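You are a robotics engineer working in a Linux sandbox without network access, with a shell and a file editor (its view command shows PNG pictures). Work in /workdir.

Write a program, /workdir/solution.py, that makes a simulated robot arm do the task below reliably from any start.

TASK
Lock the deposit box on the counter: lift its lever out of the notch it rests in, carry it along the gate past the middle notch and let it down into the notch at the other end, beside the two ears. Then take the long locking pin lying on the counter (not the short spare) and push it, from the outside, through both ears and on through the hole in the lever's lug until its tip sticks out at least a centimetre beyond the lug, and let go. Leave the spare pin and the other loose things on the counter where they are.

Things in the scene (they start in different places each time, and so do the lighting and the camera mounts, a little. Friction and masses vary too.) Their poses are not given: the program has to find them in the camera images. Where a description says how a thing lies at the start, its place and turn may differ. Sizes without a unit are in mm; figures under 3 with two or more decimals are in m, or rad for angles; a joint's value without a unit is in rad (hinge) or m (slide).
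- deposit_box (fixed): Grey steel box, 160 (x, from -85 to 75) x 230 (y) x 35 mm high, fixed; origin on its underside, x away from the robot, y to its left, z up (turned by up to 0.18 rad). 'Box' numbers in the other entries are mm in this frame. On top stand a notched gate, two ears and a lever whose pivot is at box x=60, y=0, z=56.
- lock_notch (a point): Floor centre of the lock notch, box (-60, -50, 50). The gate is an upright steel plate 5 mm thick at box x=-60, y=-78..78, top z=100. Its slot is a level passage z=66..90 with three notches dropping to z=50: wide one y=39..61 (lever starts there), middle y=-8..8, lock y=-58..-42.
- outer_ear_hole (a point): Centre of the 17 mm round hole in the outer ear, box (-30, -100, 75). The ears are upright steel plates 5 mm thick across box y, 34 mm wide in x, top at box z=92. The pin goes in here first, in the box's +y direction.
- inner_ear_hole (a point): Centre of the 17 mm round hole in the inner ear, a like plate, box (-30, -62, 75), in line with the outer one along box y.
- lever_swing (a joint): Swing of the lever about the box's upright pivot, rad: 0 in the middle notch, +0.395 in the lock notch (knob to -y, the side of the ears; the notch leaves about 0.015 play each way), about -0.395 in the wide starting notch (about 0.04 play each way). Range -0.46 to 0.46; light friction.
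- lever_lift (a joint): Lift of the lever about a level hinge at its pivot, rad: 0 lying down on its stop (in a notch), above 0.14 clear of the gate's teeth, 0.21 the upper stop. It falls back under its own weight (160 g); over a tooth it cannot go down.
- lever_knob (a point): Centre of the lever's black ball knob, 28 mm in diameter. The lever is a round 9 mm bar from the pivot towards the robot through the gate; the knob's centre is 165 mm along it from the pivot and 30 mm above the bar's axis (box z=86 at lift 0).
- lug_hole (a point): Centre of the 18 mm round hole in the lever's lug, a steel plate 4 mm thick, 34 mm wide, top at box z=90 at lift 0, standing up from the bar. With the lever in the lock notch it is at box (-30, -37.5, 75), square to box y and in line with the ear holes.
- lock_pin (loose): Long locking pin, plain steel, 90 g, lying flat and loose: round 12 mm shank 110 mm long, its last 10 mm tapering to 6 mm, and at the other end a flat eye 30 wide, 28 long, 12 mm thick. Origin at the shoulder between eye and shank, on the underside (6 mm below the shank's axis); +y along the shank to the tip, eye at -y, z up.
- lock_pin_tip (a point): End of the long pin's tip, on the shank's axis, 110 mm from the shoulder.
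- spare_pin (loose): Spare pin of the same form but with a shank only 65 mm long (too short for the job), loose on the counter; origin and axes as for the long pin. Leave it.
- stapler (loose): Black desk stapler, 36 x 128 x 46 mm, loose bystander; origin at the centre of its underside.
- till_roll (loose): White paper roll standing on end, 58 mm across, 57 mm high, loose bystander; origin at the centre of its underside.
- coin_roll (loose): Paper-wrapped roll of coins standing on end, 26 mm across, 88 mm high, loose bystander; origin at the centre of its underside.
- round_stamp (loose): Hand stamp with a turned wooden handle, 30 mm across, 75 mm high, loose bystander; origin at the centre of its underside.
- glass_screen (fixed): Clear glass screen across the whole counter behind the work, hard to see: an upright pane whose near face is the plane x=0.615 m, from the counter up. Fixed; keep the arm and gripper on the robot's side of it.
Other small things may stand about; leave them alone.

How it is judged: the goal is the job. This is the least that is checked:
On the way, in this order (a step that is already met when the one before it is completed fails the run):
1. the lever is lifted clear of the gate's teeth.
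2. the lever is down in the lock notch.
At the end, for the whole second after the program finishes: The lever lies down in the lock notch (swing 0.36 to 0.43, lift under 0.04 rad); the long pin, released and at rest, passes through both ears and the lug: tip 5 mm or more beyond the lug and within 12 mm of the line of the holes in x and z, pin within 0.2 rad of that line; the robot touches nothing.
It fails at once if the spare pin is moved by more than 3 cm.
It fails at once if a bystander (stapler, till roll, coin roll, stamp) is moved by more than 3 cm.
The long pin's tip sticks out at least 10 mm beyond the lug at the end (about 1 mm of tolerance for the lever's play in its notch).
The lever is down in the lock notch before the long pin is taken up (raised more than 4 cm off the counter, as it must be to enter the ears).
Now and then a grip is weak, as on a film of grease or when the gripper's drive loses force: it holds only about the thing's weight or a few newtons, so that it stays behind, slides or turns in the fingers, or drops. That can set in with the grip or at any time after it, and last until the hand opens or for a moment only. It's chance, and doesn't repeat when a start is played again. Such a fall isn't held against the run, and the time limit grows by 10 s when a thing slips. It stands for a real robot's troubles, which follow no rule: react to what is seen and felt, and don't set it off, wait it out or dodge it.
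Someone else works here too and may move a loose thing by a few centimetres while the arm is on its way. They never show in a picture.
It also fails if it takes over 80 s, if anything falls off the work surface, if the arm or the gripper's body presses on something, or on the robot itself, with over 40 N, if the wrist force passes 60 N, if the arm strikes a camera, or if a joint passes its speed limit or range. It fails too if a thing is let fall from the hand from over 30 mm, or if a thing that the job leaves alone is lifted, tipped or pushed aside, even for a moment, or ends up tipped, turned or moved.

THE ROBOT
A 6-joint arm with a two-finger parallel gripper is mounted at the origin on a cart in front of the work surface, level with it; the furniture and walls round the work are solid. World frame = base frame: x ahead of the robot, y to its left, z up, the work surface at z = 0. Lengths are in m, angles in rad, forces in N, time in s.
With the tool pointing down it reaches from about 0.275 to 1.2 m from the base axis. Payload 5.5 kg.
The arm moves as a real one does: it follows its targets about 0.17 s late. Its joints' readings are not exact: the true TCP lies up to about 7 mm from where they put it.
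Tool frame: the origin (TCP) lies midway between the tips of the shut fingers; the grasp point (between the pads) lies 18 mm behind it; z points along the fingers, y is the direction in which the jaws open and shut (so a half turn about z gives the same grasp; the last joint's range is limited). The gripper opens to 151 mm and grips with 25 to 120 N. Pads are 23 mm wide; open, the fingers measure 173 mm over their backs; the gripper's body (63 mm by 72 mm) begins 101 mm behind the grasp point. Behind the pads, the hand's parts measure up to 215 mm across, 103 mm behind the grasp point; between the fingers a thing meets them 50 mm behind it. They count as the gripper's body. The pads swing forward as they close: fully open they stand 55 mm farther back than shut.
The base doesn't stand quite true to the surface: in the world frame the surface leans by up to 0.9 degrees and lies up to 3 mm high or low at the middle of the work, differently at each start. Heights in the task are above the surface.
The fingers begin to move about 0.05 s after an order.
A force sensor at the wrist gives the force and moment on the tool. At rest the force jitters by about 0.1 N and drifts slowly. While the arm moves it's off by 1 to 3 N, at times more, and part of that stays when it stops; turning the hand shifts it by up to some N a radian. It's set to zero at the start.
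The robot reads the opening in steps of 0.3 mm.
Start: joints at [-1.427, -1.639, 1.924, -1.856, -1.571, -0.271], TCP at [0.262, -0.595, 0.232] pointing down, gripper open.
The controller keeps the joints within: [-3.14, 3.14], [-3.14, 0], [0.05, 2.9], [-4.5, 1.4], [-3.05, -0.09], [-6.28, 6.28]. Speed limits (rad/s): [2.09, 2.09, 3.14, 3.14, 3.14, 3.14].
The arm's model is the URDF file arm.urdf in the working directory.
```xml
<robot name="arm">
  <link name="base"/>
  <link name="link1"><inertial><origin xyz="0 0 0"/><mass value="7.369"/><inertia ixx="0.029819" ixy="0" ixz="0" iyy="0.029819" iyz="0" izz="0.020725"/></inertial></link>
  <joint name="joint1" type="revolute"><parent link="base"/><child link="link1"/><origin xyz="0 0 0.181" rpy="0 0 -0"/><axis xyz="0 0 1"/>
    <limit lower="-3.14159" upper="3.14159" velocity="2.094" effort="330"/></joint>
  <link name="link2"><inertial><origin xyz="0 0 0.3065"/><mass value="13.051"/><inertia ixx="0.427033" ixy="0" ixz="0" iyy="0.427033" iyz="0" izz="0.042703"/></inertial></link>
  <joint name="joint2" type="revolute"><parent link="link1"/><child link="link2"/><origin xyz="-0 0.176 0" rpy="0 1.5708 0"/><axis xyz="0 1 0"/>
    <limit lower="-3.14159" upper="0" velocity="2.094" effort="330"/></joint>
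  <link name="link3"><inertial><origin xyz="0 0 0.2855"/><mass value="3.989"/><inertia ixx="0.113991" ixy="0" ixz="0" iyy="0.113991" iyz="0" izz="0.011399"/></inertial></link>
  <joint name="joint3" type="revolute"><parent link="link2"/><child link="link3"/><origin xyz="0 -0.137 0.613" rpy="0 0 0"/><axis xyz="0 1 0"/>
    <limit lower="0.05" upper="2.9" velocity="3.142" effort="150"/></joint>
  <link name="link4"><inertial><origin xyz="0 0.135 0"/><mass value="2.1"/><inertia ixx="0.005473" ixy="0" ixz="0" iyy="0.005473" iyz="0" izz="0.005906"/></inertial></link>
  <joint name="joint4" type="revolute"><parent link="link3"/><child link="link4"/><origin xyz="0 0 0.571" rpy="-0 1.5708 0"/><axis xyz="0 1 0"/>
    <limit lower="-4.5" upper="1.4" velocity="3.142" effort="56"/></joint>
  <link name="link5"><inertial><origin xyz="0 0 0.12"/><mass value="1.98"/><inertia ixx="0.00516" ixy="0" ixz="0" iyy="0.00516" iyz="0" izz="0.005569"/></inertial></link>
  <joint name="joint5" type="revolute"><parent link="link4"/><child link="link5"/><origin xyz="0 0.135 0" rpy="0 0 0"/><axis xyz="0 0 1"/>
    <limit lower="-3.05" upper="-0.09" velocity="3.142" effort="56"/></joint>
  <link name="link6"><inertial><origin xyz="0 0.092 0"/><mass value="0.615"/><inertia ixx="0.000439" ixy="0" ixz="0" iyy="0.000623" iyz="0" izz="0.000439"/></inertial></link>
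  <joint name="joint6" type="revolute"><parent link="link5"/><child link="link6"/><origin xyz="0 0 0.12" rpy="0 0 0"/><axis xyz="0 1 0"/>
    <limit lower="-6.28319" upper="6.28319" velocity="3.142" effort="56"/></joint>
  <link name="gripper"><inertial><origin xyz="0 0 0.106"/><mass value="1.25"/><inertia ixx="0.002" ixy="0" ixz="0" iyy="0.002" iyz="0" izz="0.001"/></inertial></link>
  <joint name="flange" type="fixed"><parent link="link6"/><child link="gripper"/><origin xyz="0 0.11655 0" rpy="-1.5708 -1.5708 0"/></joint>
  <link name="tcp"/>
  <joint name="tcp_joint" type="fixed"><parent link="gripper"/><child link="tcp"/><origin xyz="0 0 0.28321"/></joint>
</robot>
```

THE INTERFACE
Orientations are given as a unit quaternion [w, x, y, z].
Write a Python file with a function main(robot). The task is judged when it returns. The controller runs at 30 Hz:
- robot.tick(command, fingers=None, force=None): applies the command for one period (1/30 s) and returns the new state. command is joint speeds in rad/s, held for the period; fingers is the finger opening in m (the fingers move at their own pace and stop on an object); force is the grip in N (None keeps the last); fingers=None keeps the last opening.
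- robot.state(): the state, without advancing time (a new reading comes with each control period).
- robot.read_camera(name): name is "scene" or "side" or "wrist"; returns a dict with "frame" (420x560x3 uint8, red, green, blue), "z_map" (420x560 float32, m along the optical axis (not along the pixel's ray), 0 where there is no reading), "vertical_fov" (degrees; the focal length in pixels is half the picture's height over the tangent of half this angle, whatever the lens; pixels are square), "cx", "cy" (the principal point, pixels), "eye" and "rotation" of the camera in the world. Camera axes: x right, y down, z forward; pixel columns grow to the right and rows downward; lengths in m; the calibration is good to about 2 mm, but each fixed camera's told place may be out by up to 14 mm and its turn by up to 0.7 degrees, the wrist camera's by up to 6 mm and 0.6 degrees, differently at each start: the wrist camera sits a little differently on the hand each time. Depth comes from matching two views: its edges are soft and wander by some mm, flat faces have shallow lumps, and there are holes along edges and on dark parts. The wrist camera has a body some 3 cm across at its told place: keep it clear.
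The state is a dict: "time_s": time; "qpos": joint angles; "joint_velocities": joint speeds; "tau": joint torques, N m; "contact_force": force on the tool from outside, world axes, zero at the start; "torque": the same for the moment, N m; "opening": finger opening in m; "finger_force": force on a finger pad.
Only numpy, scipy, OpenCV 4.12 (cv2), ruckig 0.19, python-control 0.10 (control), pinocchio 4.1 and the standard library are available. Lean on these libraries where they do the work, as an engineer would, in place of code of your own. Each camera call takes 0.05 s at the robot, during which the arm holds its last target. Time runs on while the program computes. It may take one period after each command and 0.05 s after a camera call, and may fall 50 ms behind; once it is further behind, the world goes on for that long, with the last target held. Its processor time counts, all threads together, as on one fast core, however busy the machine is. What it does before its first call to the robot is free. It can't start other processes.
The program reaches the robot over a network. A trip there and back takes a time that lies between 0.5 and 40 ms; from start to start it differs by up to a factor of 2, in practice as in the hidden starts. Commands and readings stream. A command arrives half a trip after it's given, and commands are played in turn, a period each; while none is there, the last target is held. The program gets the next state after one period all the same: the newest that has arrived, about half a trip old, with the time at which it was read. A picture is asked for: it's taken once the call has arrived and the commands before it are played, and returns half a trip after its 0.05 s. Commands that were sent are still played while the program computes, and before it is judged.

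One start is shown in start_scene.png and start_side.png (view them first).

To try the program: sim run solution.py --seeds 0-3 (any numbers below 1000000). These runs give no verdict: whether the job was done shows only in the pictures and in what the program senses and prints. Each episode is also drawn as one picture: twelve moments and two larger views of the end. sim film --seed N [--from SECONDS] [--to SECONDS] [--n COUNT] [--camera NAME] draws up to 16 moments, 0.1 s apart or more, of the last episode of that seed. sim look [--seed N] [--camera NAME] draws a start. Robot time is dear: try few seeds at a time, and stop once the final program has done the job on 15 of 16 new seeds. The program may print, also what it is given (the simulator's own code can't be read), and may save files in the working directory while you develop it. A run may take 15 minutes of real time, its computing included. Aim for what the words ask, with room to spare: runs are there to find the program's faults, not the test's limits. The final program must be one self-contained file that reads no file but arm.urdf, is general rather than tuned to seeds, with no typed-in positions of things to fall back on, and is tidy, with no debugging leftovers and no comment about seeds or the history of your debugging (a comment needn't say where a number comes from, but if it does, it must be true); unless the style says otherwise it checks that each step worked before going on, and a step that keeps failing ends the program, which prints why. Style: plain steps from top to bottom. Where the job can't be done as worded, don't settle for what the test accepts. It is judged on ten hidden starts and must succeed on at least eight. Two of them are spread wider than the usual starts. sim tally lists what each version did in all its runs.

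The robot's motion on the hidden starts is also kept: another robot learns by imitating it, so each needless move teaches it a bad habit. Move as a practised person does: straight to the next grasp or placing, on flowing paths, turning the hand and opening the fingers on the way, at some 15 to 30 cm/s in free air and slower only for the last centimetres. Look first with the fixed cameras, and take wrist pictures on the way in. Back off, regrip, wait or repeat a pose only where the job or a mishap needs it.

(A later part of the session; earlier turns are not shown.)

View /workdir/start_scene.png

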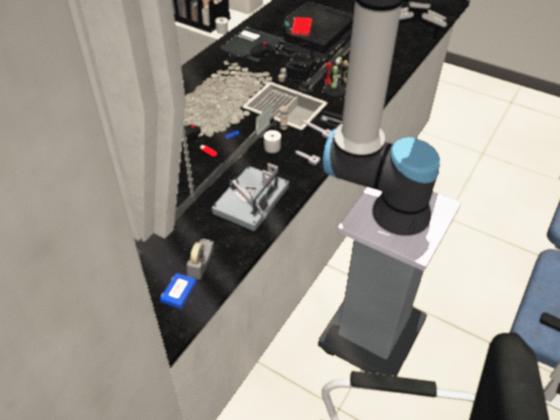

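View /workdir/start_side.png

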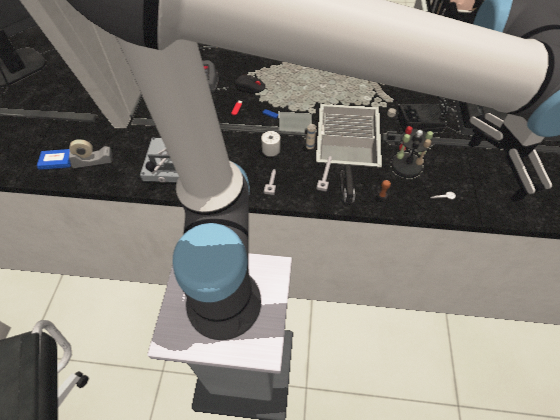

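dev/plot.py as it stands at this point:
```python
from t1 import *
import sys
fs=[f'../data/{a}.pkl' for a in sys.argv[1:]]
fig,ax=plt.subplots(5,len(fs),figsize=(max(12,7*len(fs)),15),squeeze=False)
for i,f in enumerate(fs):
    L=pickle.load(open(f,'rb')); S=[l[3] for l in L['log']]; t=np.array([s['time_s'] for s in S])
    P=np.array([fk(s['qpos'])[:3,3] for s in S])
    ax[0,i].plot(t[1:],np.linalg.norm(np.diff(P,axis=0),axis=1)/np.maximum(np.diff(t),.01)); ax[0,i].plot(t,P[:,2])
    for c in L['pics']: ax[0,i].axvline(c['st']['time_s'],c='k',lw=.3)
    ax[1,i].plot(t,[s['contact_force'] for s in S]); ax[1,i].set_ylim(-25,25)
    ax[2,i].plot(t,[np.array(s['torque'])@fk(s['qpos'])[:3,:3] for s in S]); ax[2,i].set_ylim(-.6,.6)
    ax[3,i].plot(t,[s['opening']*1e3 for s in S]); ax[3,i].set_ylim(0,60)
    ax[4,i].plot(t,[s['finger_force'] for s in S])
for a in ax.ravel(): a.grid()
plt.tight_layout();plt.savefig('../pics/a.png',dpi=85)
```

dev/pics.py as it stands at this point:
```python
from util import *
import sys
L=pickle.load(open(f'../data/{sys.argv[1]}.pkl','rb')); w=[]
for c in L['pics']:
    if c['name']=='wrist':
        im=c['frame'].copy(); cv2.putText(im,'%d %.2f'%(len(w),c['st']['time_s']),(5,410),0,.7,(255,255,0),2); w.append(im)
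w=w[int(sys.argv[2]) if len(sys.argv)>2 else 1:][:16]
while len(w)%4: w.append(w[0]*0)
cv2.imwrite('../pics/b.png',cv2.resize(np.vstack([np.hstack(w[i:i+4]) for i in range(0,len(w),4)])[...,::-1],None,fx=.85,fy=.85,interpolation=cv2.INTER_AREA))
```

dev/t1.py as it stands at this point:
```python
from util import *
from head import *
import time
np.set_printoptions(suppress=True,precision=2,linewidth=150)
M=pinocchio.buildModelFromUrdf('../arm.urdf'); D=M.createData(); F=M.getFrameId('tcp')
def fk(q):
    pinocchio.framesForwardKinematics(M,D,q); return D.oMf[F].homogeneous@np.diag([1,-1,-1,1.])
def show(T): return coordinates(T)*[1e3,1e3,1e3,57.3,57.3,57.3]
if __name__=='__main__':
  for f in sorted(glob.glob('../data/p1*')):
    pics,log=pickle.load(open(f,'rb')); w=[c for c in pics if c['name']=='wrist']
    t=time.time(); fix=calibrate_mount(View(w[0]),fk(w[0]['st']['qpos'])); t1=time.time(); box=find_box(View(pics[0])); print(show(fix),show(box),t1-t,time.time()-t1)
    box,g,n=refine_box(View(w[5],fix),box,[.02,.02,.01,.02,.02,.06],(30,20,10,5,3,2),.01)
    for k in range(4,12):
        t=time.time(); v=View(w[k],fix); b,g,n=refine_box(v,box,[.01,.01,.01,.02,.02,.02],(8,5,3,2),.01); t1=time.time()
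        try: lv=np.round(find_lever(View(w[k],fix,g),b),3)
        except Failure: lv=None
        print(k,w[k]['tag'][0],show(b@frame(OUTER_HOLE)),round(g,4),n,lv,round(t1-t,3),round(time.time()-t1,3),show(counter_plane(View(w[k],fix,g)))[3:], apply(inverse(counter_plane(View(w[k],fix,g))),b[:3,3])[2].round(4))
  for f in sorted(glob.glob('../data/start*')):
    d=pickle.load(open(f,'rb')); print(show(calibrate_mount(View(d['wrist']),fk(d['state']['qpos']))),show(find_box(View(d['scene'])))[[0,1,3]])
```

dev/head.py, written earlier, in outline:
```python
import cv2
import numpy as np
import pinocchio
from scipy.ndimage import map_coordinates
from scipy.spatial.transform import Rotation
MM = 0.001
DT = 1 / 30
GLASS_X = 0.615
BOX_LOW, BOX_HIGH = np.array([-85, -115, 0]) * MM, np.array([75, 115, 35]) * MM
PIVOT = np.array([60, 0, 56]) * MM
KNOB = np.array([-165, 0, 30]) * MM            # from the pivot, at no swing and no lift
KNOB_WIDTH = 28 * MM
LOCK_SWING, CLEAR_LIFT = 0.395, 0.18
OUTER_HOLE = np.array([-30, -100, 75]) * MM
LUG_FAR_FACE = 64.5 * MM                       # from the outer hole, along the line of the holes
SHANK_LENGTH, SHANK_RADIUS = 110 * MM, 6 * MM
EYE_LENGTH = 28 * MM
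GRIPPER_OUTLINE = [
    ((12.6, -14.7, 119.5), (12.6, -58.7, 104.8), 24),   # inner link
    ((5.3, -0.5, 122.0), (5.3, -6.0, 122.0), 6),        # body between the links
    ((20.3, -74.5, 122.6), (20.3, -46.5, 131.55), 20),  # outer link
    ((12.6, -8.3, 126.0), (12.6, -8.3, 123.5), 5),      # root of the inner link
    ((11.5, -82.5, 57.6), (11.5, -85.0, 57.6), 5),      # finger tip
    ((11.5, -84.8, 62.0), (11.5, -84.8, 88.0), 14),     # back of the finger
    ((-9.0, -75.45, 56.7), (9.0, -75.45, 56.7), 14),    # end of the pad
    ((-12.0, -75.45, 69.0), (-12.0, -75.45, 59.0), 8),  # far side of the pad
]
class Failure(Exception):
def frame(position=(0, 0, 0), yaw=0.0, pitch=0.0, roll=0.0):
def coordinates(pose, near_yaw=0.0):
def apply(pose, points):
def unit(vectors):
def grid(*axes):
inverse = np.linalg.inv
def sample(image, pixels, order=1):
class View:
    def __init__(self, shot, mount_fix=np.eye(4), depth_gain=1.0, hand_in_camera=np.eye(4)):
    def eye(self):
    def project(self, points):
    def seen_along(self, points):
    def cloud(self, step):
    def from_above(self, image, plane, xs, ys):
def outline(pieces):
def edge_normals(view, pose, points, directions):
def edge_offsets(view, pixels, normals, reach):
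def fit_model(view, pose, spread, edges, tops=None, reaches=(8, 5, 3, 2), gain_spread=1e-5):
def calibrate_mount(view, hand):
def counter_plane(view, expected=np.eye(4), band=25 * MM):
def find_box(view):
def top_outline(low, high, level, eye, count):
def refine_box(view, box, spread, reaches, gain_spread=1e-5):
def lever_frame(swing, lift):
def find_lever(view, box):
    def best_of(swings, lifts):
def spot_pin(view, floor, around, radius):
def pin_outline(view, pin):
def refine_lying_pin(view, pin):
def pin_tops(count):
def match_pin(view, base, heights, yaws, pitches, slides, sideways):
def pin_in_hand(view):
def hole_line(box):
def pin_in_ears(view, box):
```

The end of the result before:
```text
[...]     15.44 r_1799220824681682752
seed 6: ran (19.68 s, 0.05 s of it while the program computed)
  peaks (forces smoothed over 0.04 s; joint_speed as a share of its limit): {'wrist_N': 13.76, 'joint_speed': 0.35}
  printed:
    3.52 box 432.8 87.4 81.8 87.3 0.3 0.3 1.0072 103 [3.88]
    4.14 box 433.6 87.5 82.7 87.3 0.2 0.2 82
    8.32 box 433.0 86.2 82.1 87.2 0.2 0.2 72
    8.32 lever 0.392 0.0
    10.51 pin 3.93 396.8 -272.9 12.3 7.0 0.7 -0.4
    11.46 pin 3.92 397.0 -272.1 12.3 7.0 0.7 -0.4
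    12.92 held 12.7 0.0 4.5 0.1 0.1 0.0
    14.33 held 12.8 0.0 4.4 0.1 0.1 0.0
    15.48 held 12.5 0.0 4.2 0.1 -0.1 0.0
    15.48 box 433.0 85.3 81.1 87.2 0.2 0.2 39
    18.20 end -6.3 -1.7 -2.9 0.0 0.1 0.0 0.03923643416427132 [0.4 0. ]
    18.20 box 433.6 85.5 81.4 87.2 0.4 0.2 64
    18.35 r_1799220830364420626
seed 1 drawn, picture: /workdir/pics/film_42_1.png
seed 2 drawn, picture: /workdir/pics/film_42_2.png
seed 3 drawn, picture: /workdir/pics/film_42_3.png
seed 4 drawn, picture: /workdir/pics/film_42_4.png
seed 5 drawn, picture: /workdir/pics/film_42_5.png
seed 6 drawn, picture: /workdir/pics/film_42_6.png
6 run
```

```bash
cd /workdir/dev; python3 plot.py r_1799220798497796164 r_1799220824681682752 r_1799220830364420626; python3 pics.py r_1799220798497796164
```

View /workdir/pics/a.png

View /workdir/pics/b.png

View /workdir/pics/film_42_4.png

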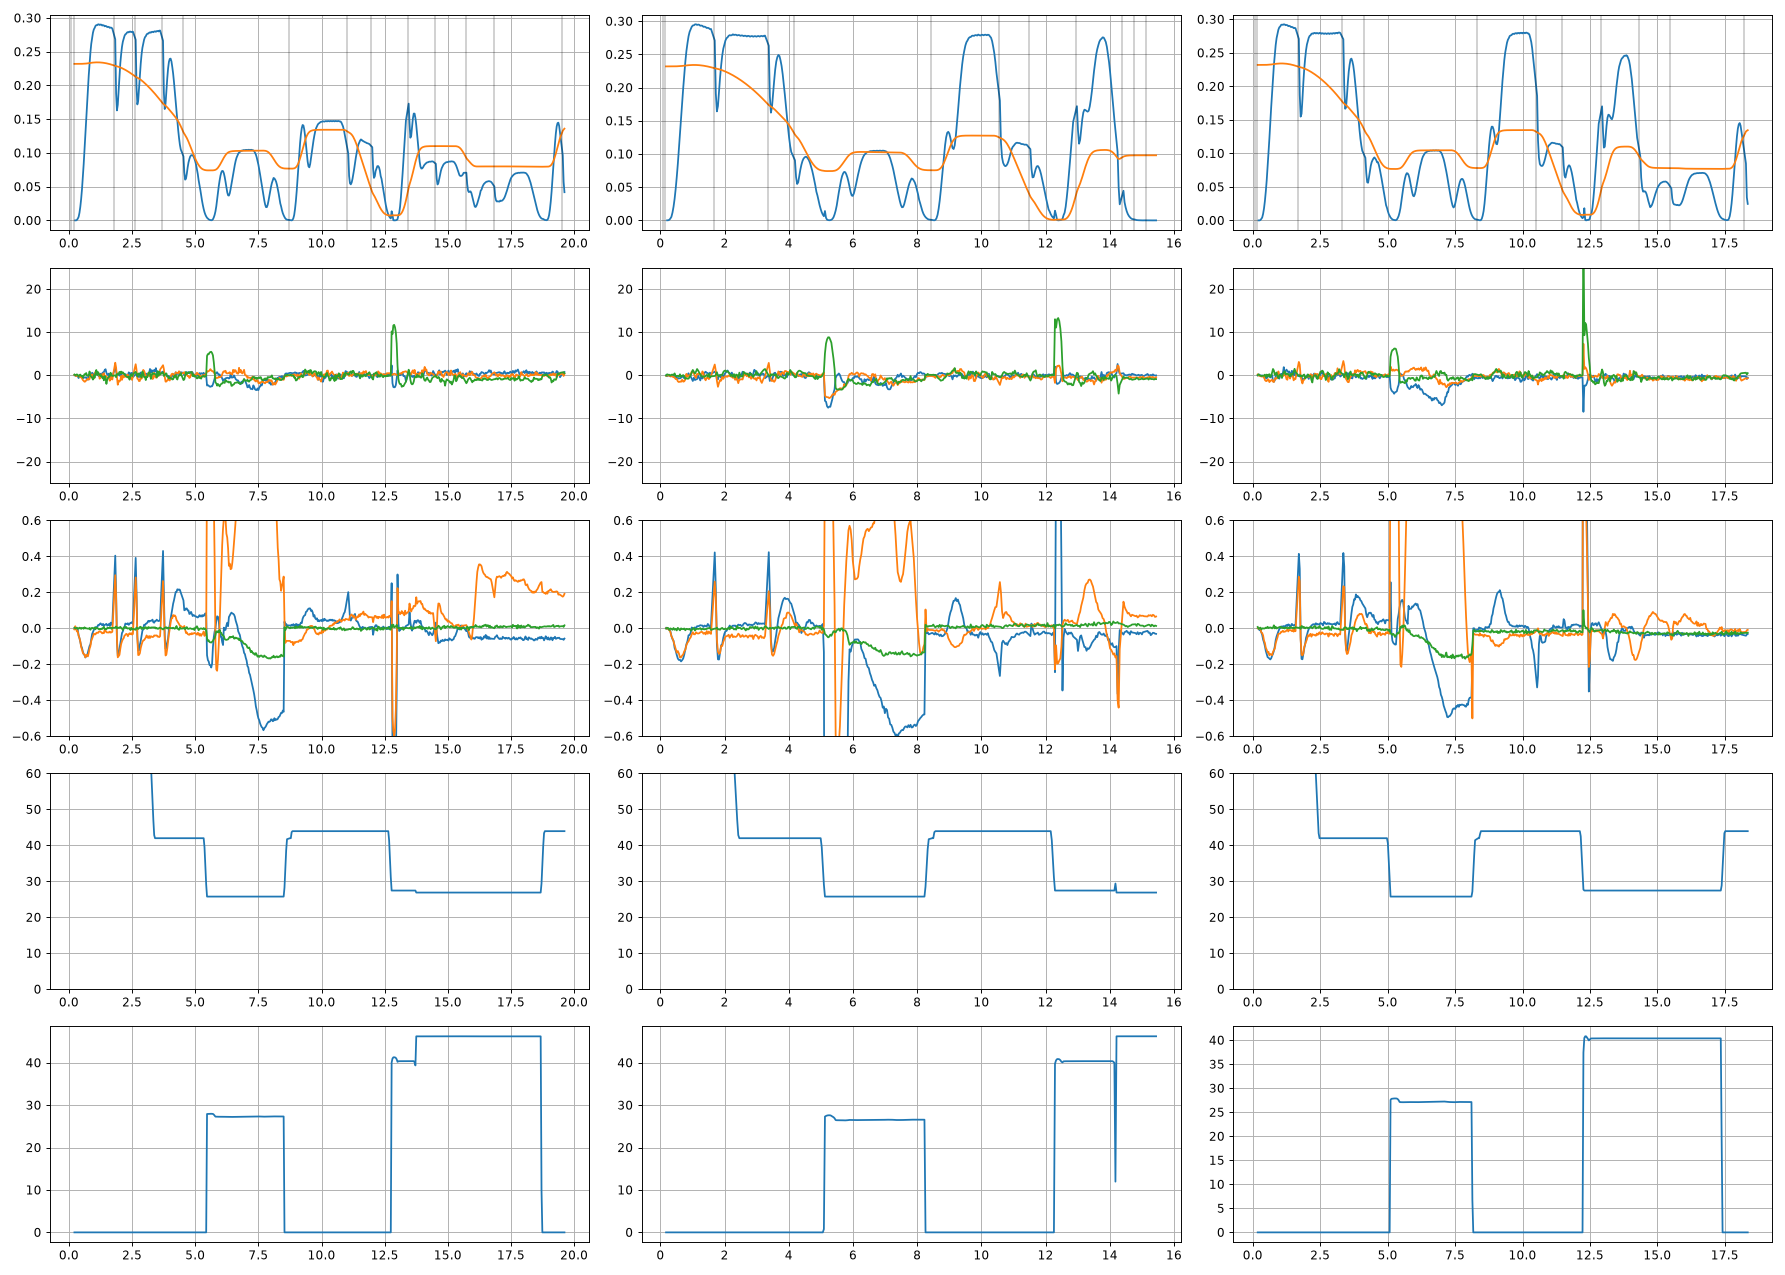

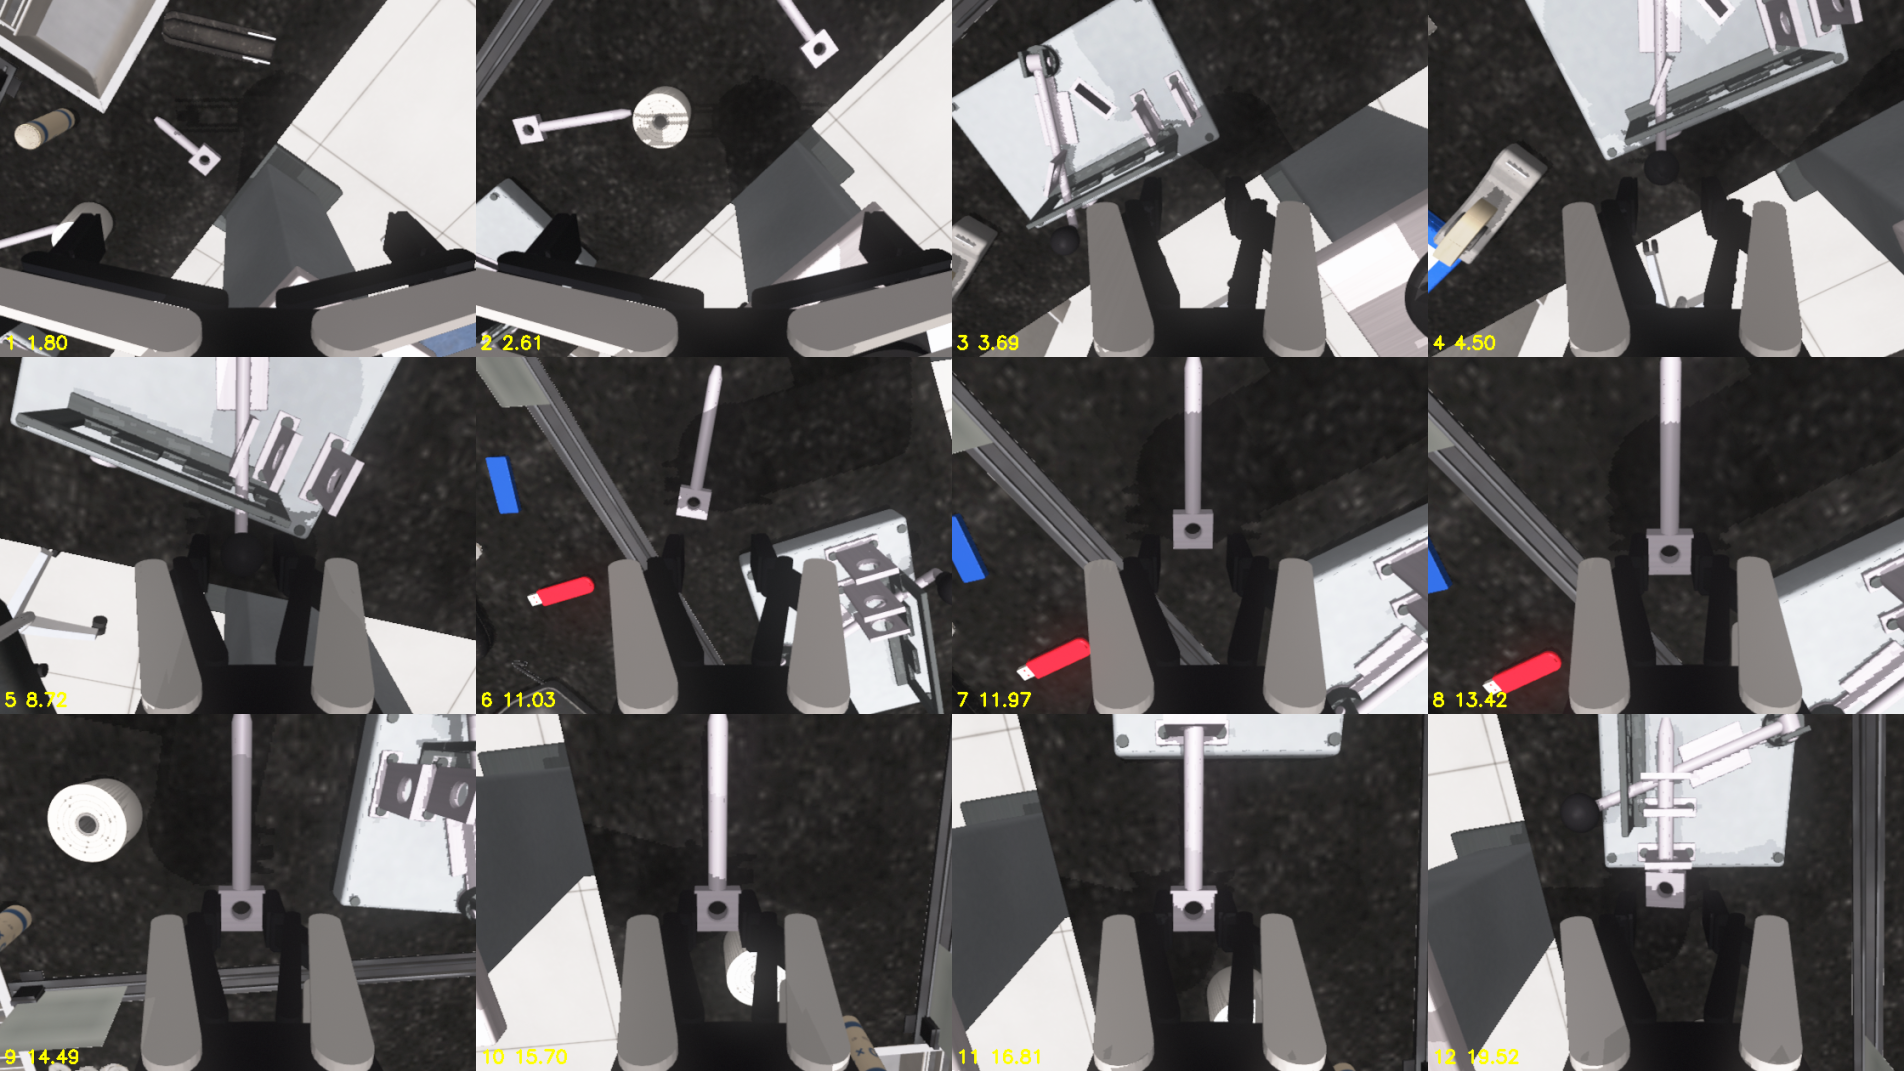

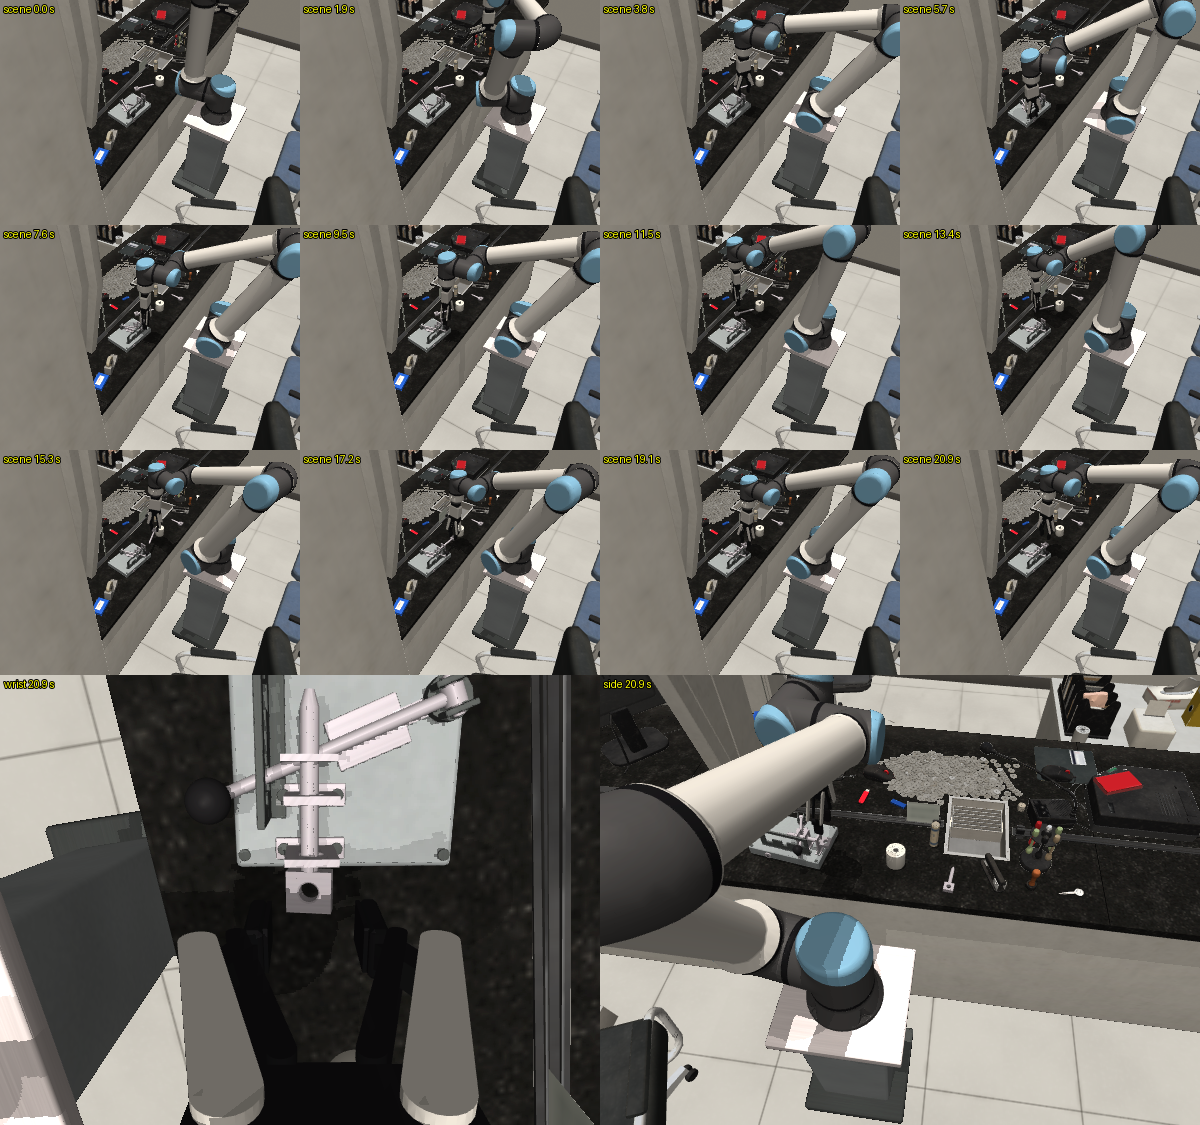

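```bash
cd /workdir/dev; cat > t4.py <<'E'
from t1 import *
import head
def outl(box,v,r):
    eye=apply(inverse(box),v.eye); pcs=[]
    for a,b,n in top_outline(BOX_LOW,BOX_HIGH,.035,eye,40):
        d=unit(b-a); inward=np.array([-d[1],d[0],0]); phi=np.arctan2((eye-a)@inward,eye[2]-a[2])
        o=r*(inward*(1-np.cos(phi))+np.array([0,0,np.sin(phi)-1])); pcs.append((a+o,b+o,n))
    return outline(pcs)
lid = grid(np.linspace(-76, 66, 10) * MM, np.linspace(-106, 106, 14) * MM, [BOX_HIGH[2]])
for f in sorted(glob.glob('../data/r_*'))[3:]:
    L=pickle.load(open(f,'rb')); w=[c for c in L['pics'] if c['name']=='wrist']
    fix=calibrate_mount(View(w[0]),fk(w[0]['st']['qpos'])); box=find_box(View(L['pics'][0]))
    k0=[i for i,c in enumerate(w) if c['st']['time_s']>3.2][0]
    box,g,n=refine_box(View(w[k0],fix),box,[.02,.02,.01,.02,.02,.06],(30,20,10,5,3,2),.01)
    print(f)
    for k in (k0,k0+1,k0+2,len(w)-1):
        v=View(w[k],fix); s=''
        for r in (.002,.004,.006):
            b,g,n=fit_model(v,box,[.01]*3+[.02]*3,outl(box,v,r),lid,(6,3,2,2),.02); s+=' | %s %.4f %d'%(show(b@frame(OUTER_HOLE))[:3],g,n)
        print(k,s)
L=pickle.load(open(sorted(glob.glob('../data/r_*'))[3],'rb')); c=L['pics'][-1]
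cv2.imwrite('../pics/a.png',cv2.resize(c['frame'][60:220,170:460],None,fx=6,fy=6,interpolation=cv2.INTER_NEAREST)[...,::-1])
E
python3 t4.py
```

View /workdir/pics/a.png

```text
../data/r_1799220791694083197.pkl
3  | [451.46 120.02  75.52] 1.0086 94 | [451.49 119.54  77.09] 1.0041 94 | [451.46 119.14  78.76] 0.9994 94
4  | [452.02 120.28  76.55] 1.0092 83 | [452.07 120.37  78.18] 1.0045 83 | [452.04 120.17  79.63] 0.9984 83
5  | [451.54 119.07  75.99] 1.0097 72 | [451.4  119.22  77.81] 1.0033 71 | [451.39 118.92  79.01] 0.9980 71
12  | [452.08 118.48  75.56] 1.0090 66 | [452.08 118.74  77.51] 1.0026 66 | [451.67 118.29  78.53] 0.9987 66
../data/r_1799220794771271068.pkl
2  | [461.67 151.87  80.29] 1.0041 138 | [461.81 151.81  81.94] 0.9999 138 | [461.65 151.86  83.57] 0.9953 138
3  | [461.81 152.68  80.62] 1.0073 81 | [461.72 152.74  82.22] 1.0032 81 | [461.75 152.67  83.68] 0.9983 81
4  | [461.54 151.49  80.31] 1.0076 76 | [461.57 151.55  82.04] 1.0011 76 | [461.54 151.6   83.71] 0.9955 76
11  | [461.93 150.8   79.61] 1.0066 66 | [461.86 150.64  81.17] 1.0014 66 | [461.95 150.8   83.11] 0.9958 66
../data/r_1799220796472843385.pkl
2  | [413.64 164.96  78.06] 1.0034 89 | [413.77 164.79  79.93] 0.9985 89 | [413.88 164.65  81.82] 0.9935 90
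3  | [414.08 165.42  79.35] 1.0044 81 | [414.16 165.53  80.99] 0.9988 81 | [414.06 165.61  82.71] 0.9937 81
4  | [413.61 164.15  79.19] 1.0041 74 | [413.52 164.02  80.59] 0.9978 74 | [413.51 164.08  82.29] 0.9916 74
11  | [414.39 163.14  78.01] 1.0034 65 | [414.55 163.38  80.05] 0.9976 65 | [414.49 163.48  81.8 ] 0.9914 65
../data/r_1799220798497796164.pkl
3  | [433.39 162.87  80.5 ] 1.0123 100 | [433.38 162.62  82.2 ] 1.0072 100 | [433.24 162.24  83.87] 1.0021 99
4  | [433.34 163.25  81.63] 1.0119 83 | [433.12 163.33  83.38] 1.0063 83 | [433.17 163.    84.67] 1.0002 83
5  | [433.25 162.08  81.8 ] 1.0115 72 | [433.24 161.9   83.13] 1.0061 72 | [433.15 161.92  84.72] 0.9991 73
12  | [433.54 160.37  79.76] 1.0129 68 | [433.51 160.38  81.48] 1.0069 69 | [433.33 160.5   83.08] 1.0019 69
../data/r_1799220824681682752.pkl
2  | [478.18  95.39  78.36] 1.0093 98 | [478.13  95.23  80.13] 1.0046 98 | [478.14  95.14  81.98] 0.9998 98
3  | [478.71  95.29  79.9 ] 1.0083 79 | [478.52  95.35  81.61] 1.0029 79 | [478.66  95.27  83.04] 0.9980 79
4  | [478.41  94.61  80.15] 1.0076 71 | [478.17  94.34  81.32] 1.0018 71 | [478.17  94.37  83.01] 0.9958 71
10  | [478.25  95.75  78.68] 1.0000 0 | [478.25  95.75  78.68] 1.0000 0 | [478.25  95.75  78.68] 1.0000 0
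../data/r_1799220830364420626.pkl
2  | [432.74  87.18  81.54] 1.0080 103 | [432.64  86.88  83.25] 1.0028 103 | [432.67  86.44  84.89] 0.9982 103
3  | [433.62  87.76  82.26] 1.0107 82 | [433.63  87.65  83.77] 1.0049 82 | [433.46  87.65  85.41] 0.9997 82
4  | [433.03  86.01  81.48] 1.0101 71 | [432.89  86.06  83.1 ] 1.0041 71 | [433.14  86.26  85.04] 0.9975 71
10  | [433.66  85.8   81.08] 1.0100 64 | [433.64  85.52  82.54] 1.0044 64 | [433.55  85.32  84.03] 0.9986 64
```

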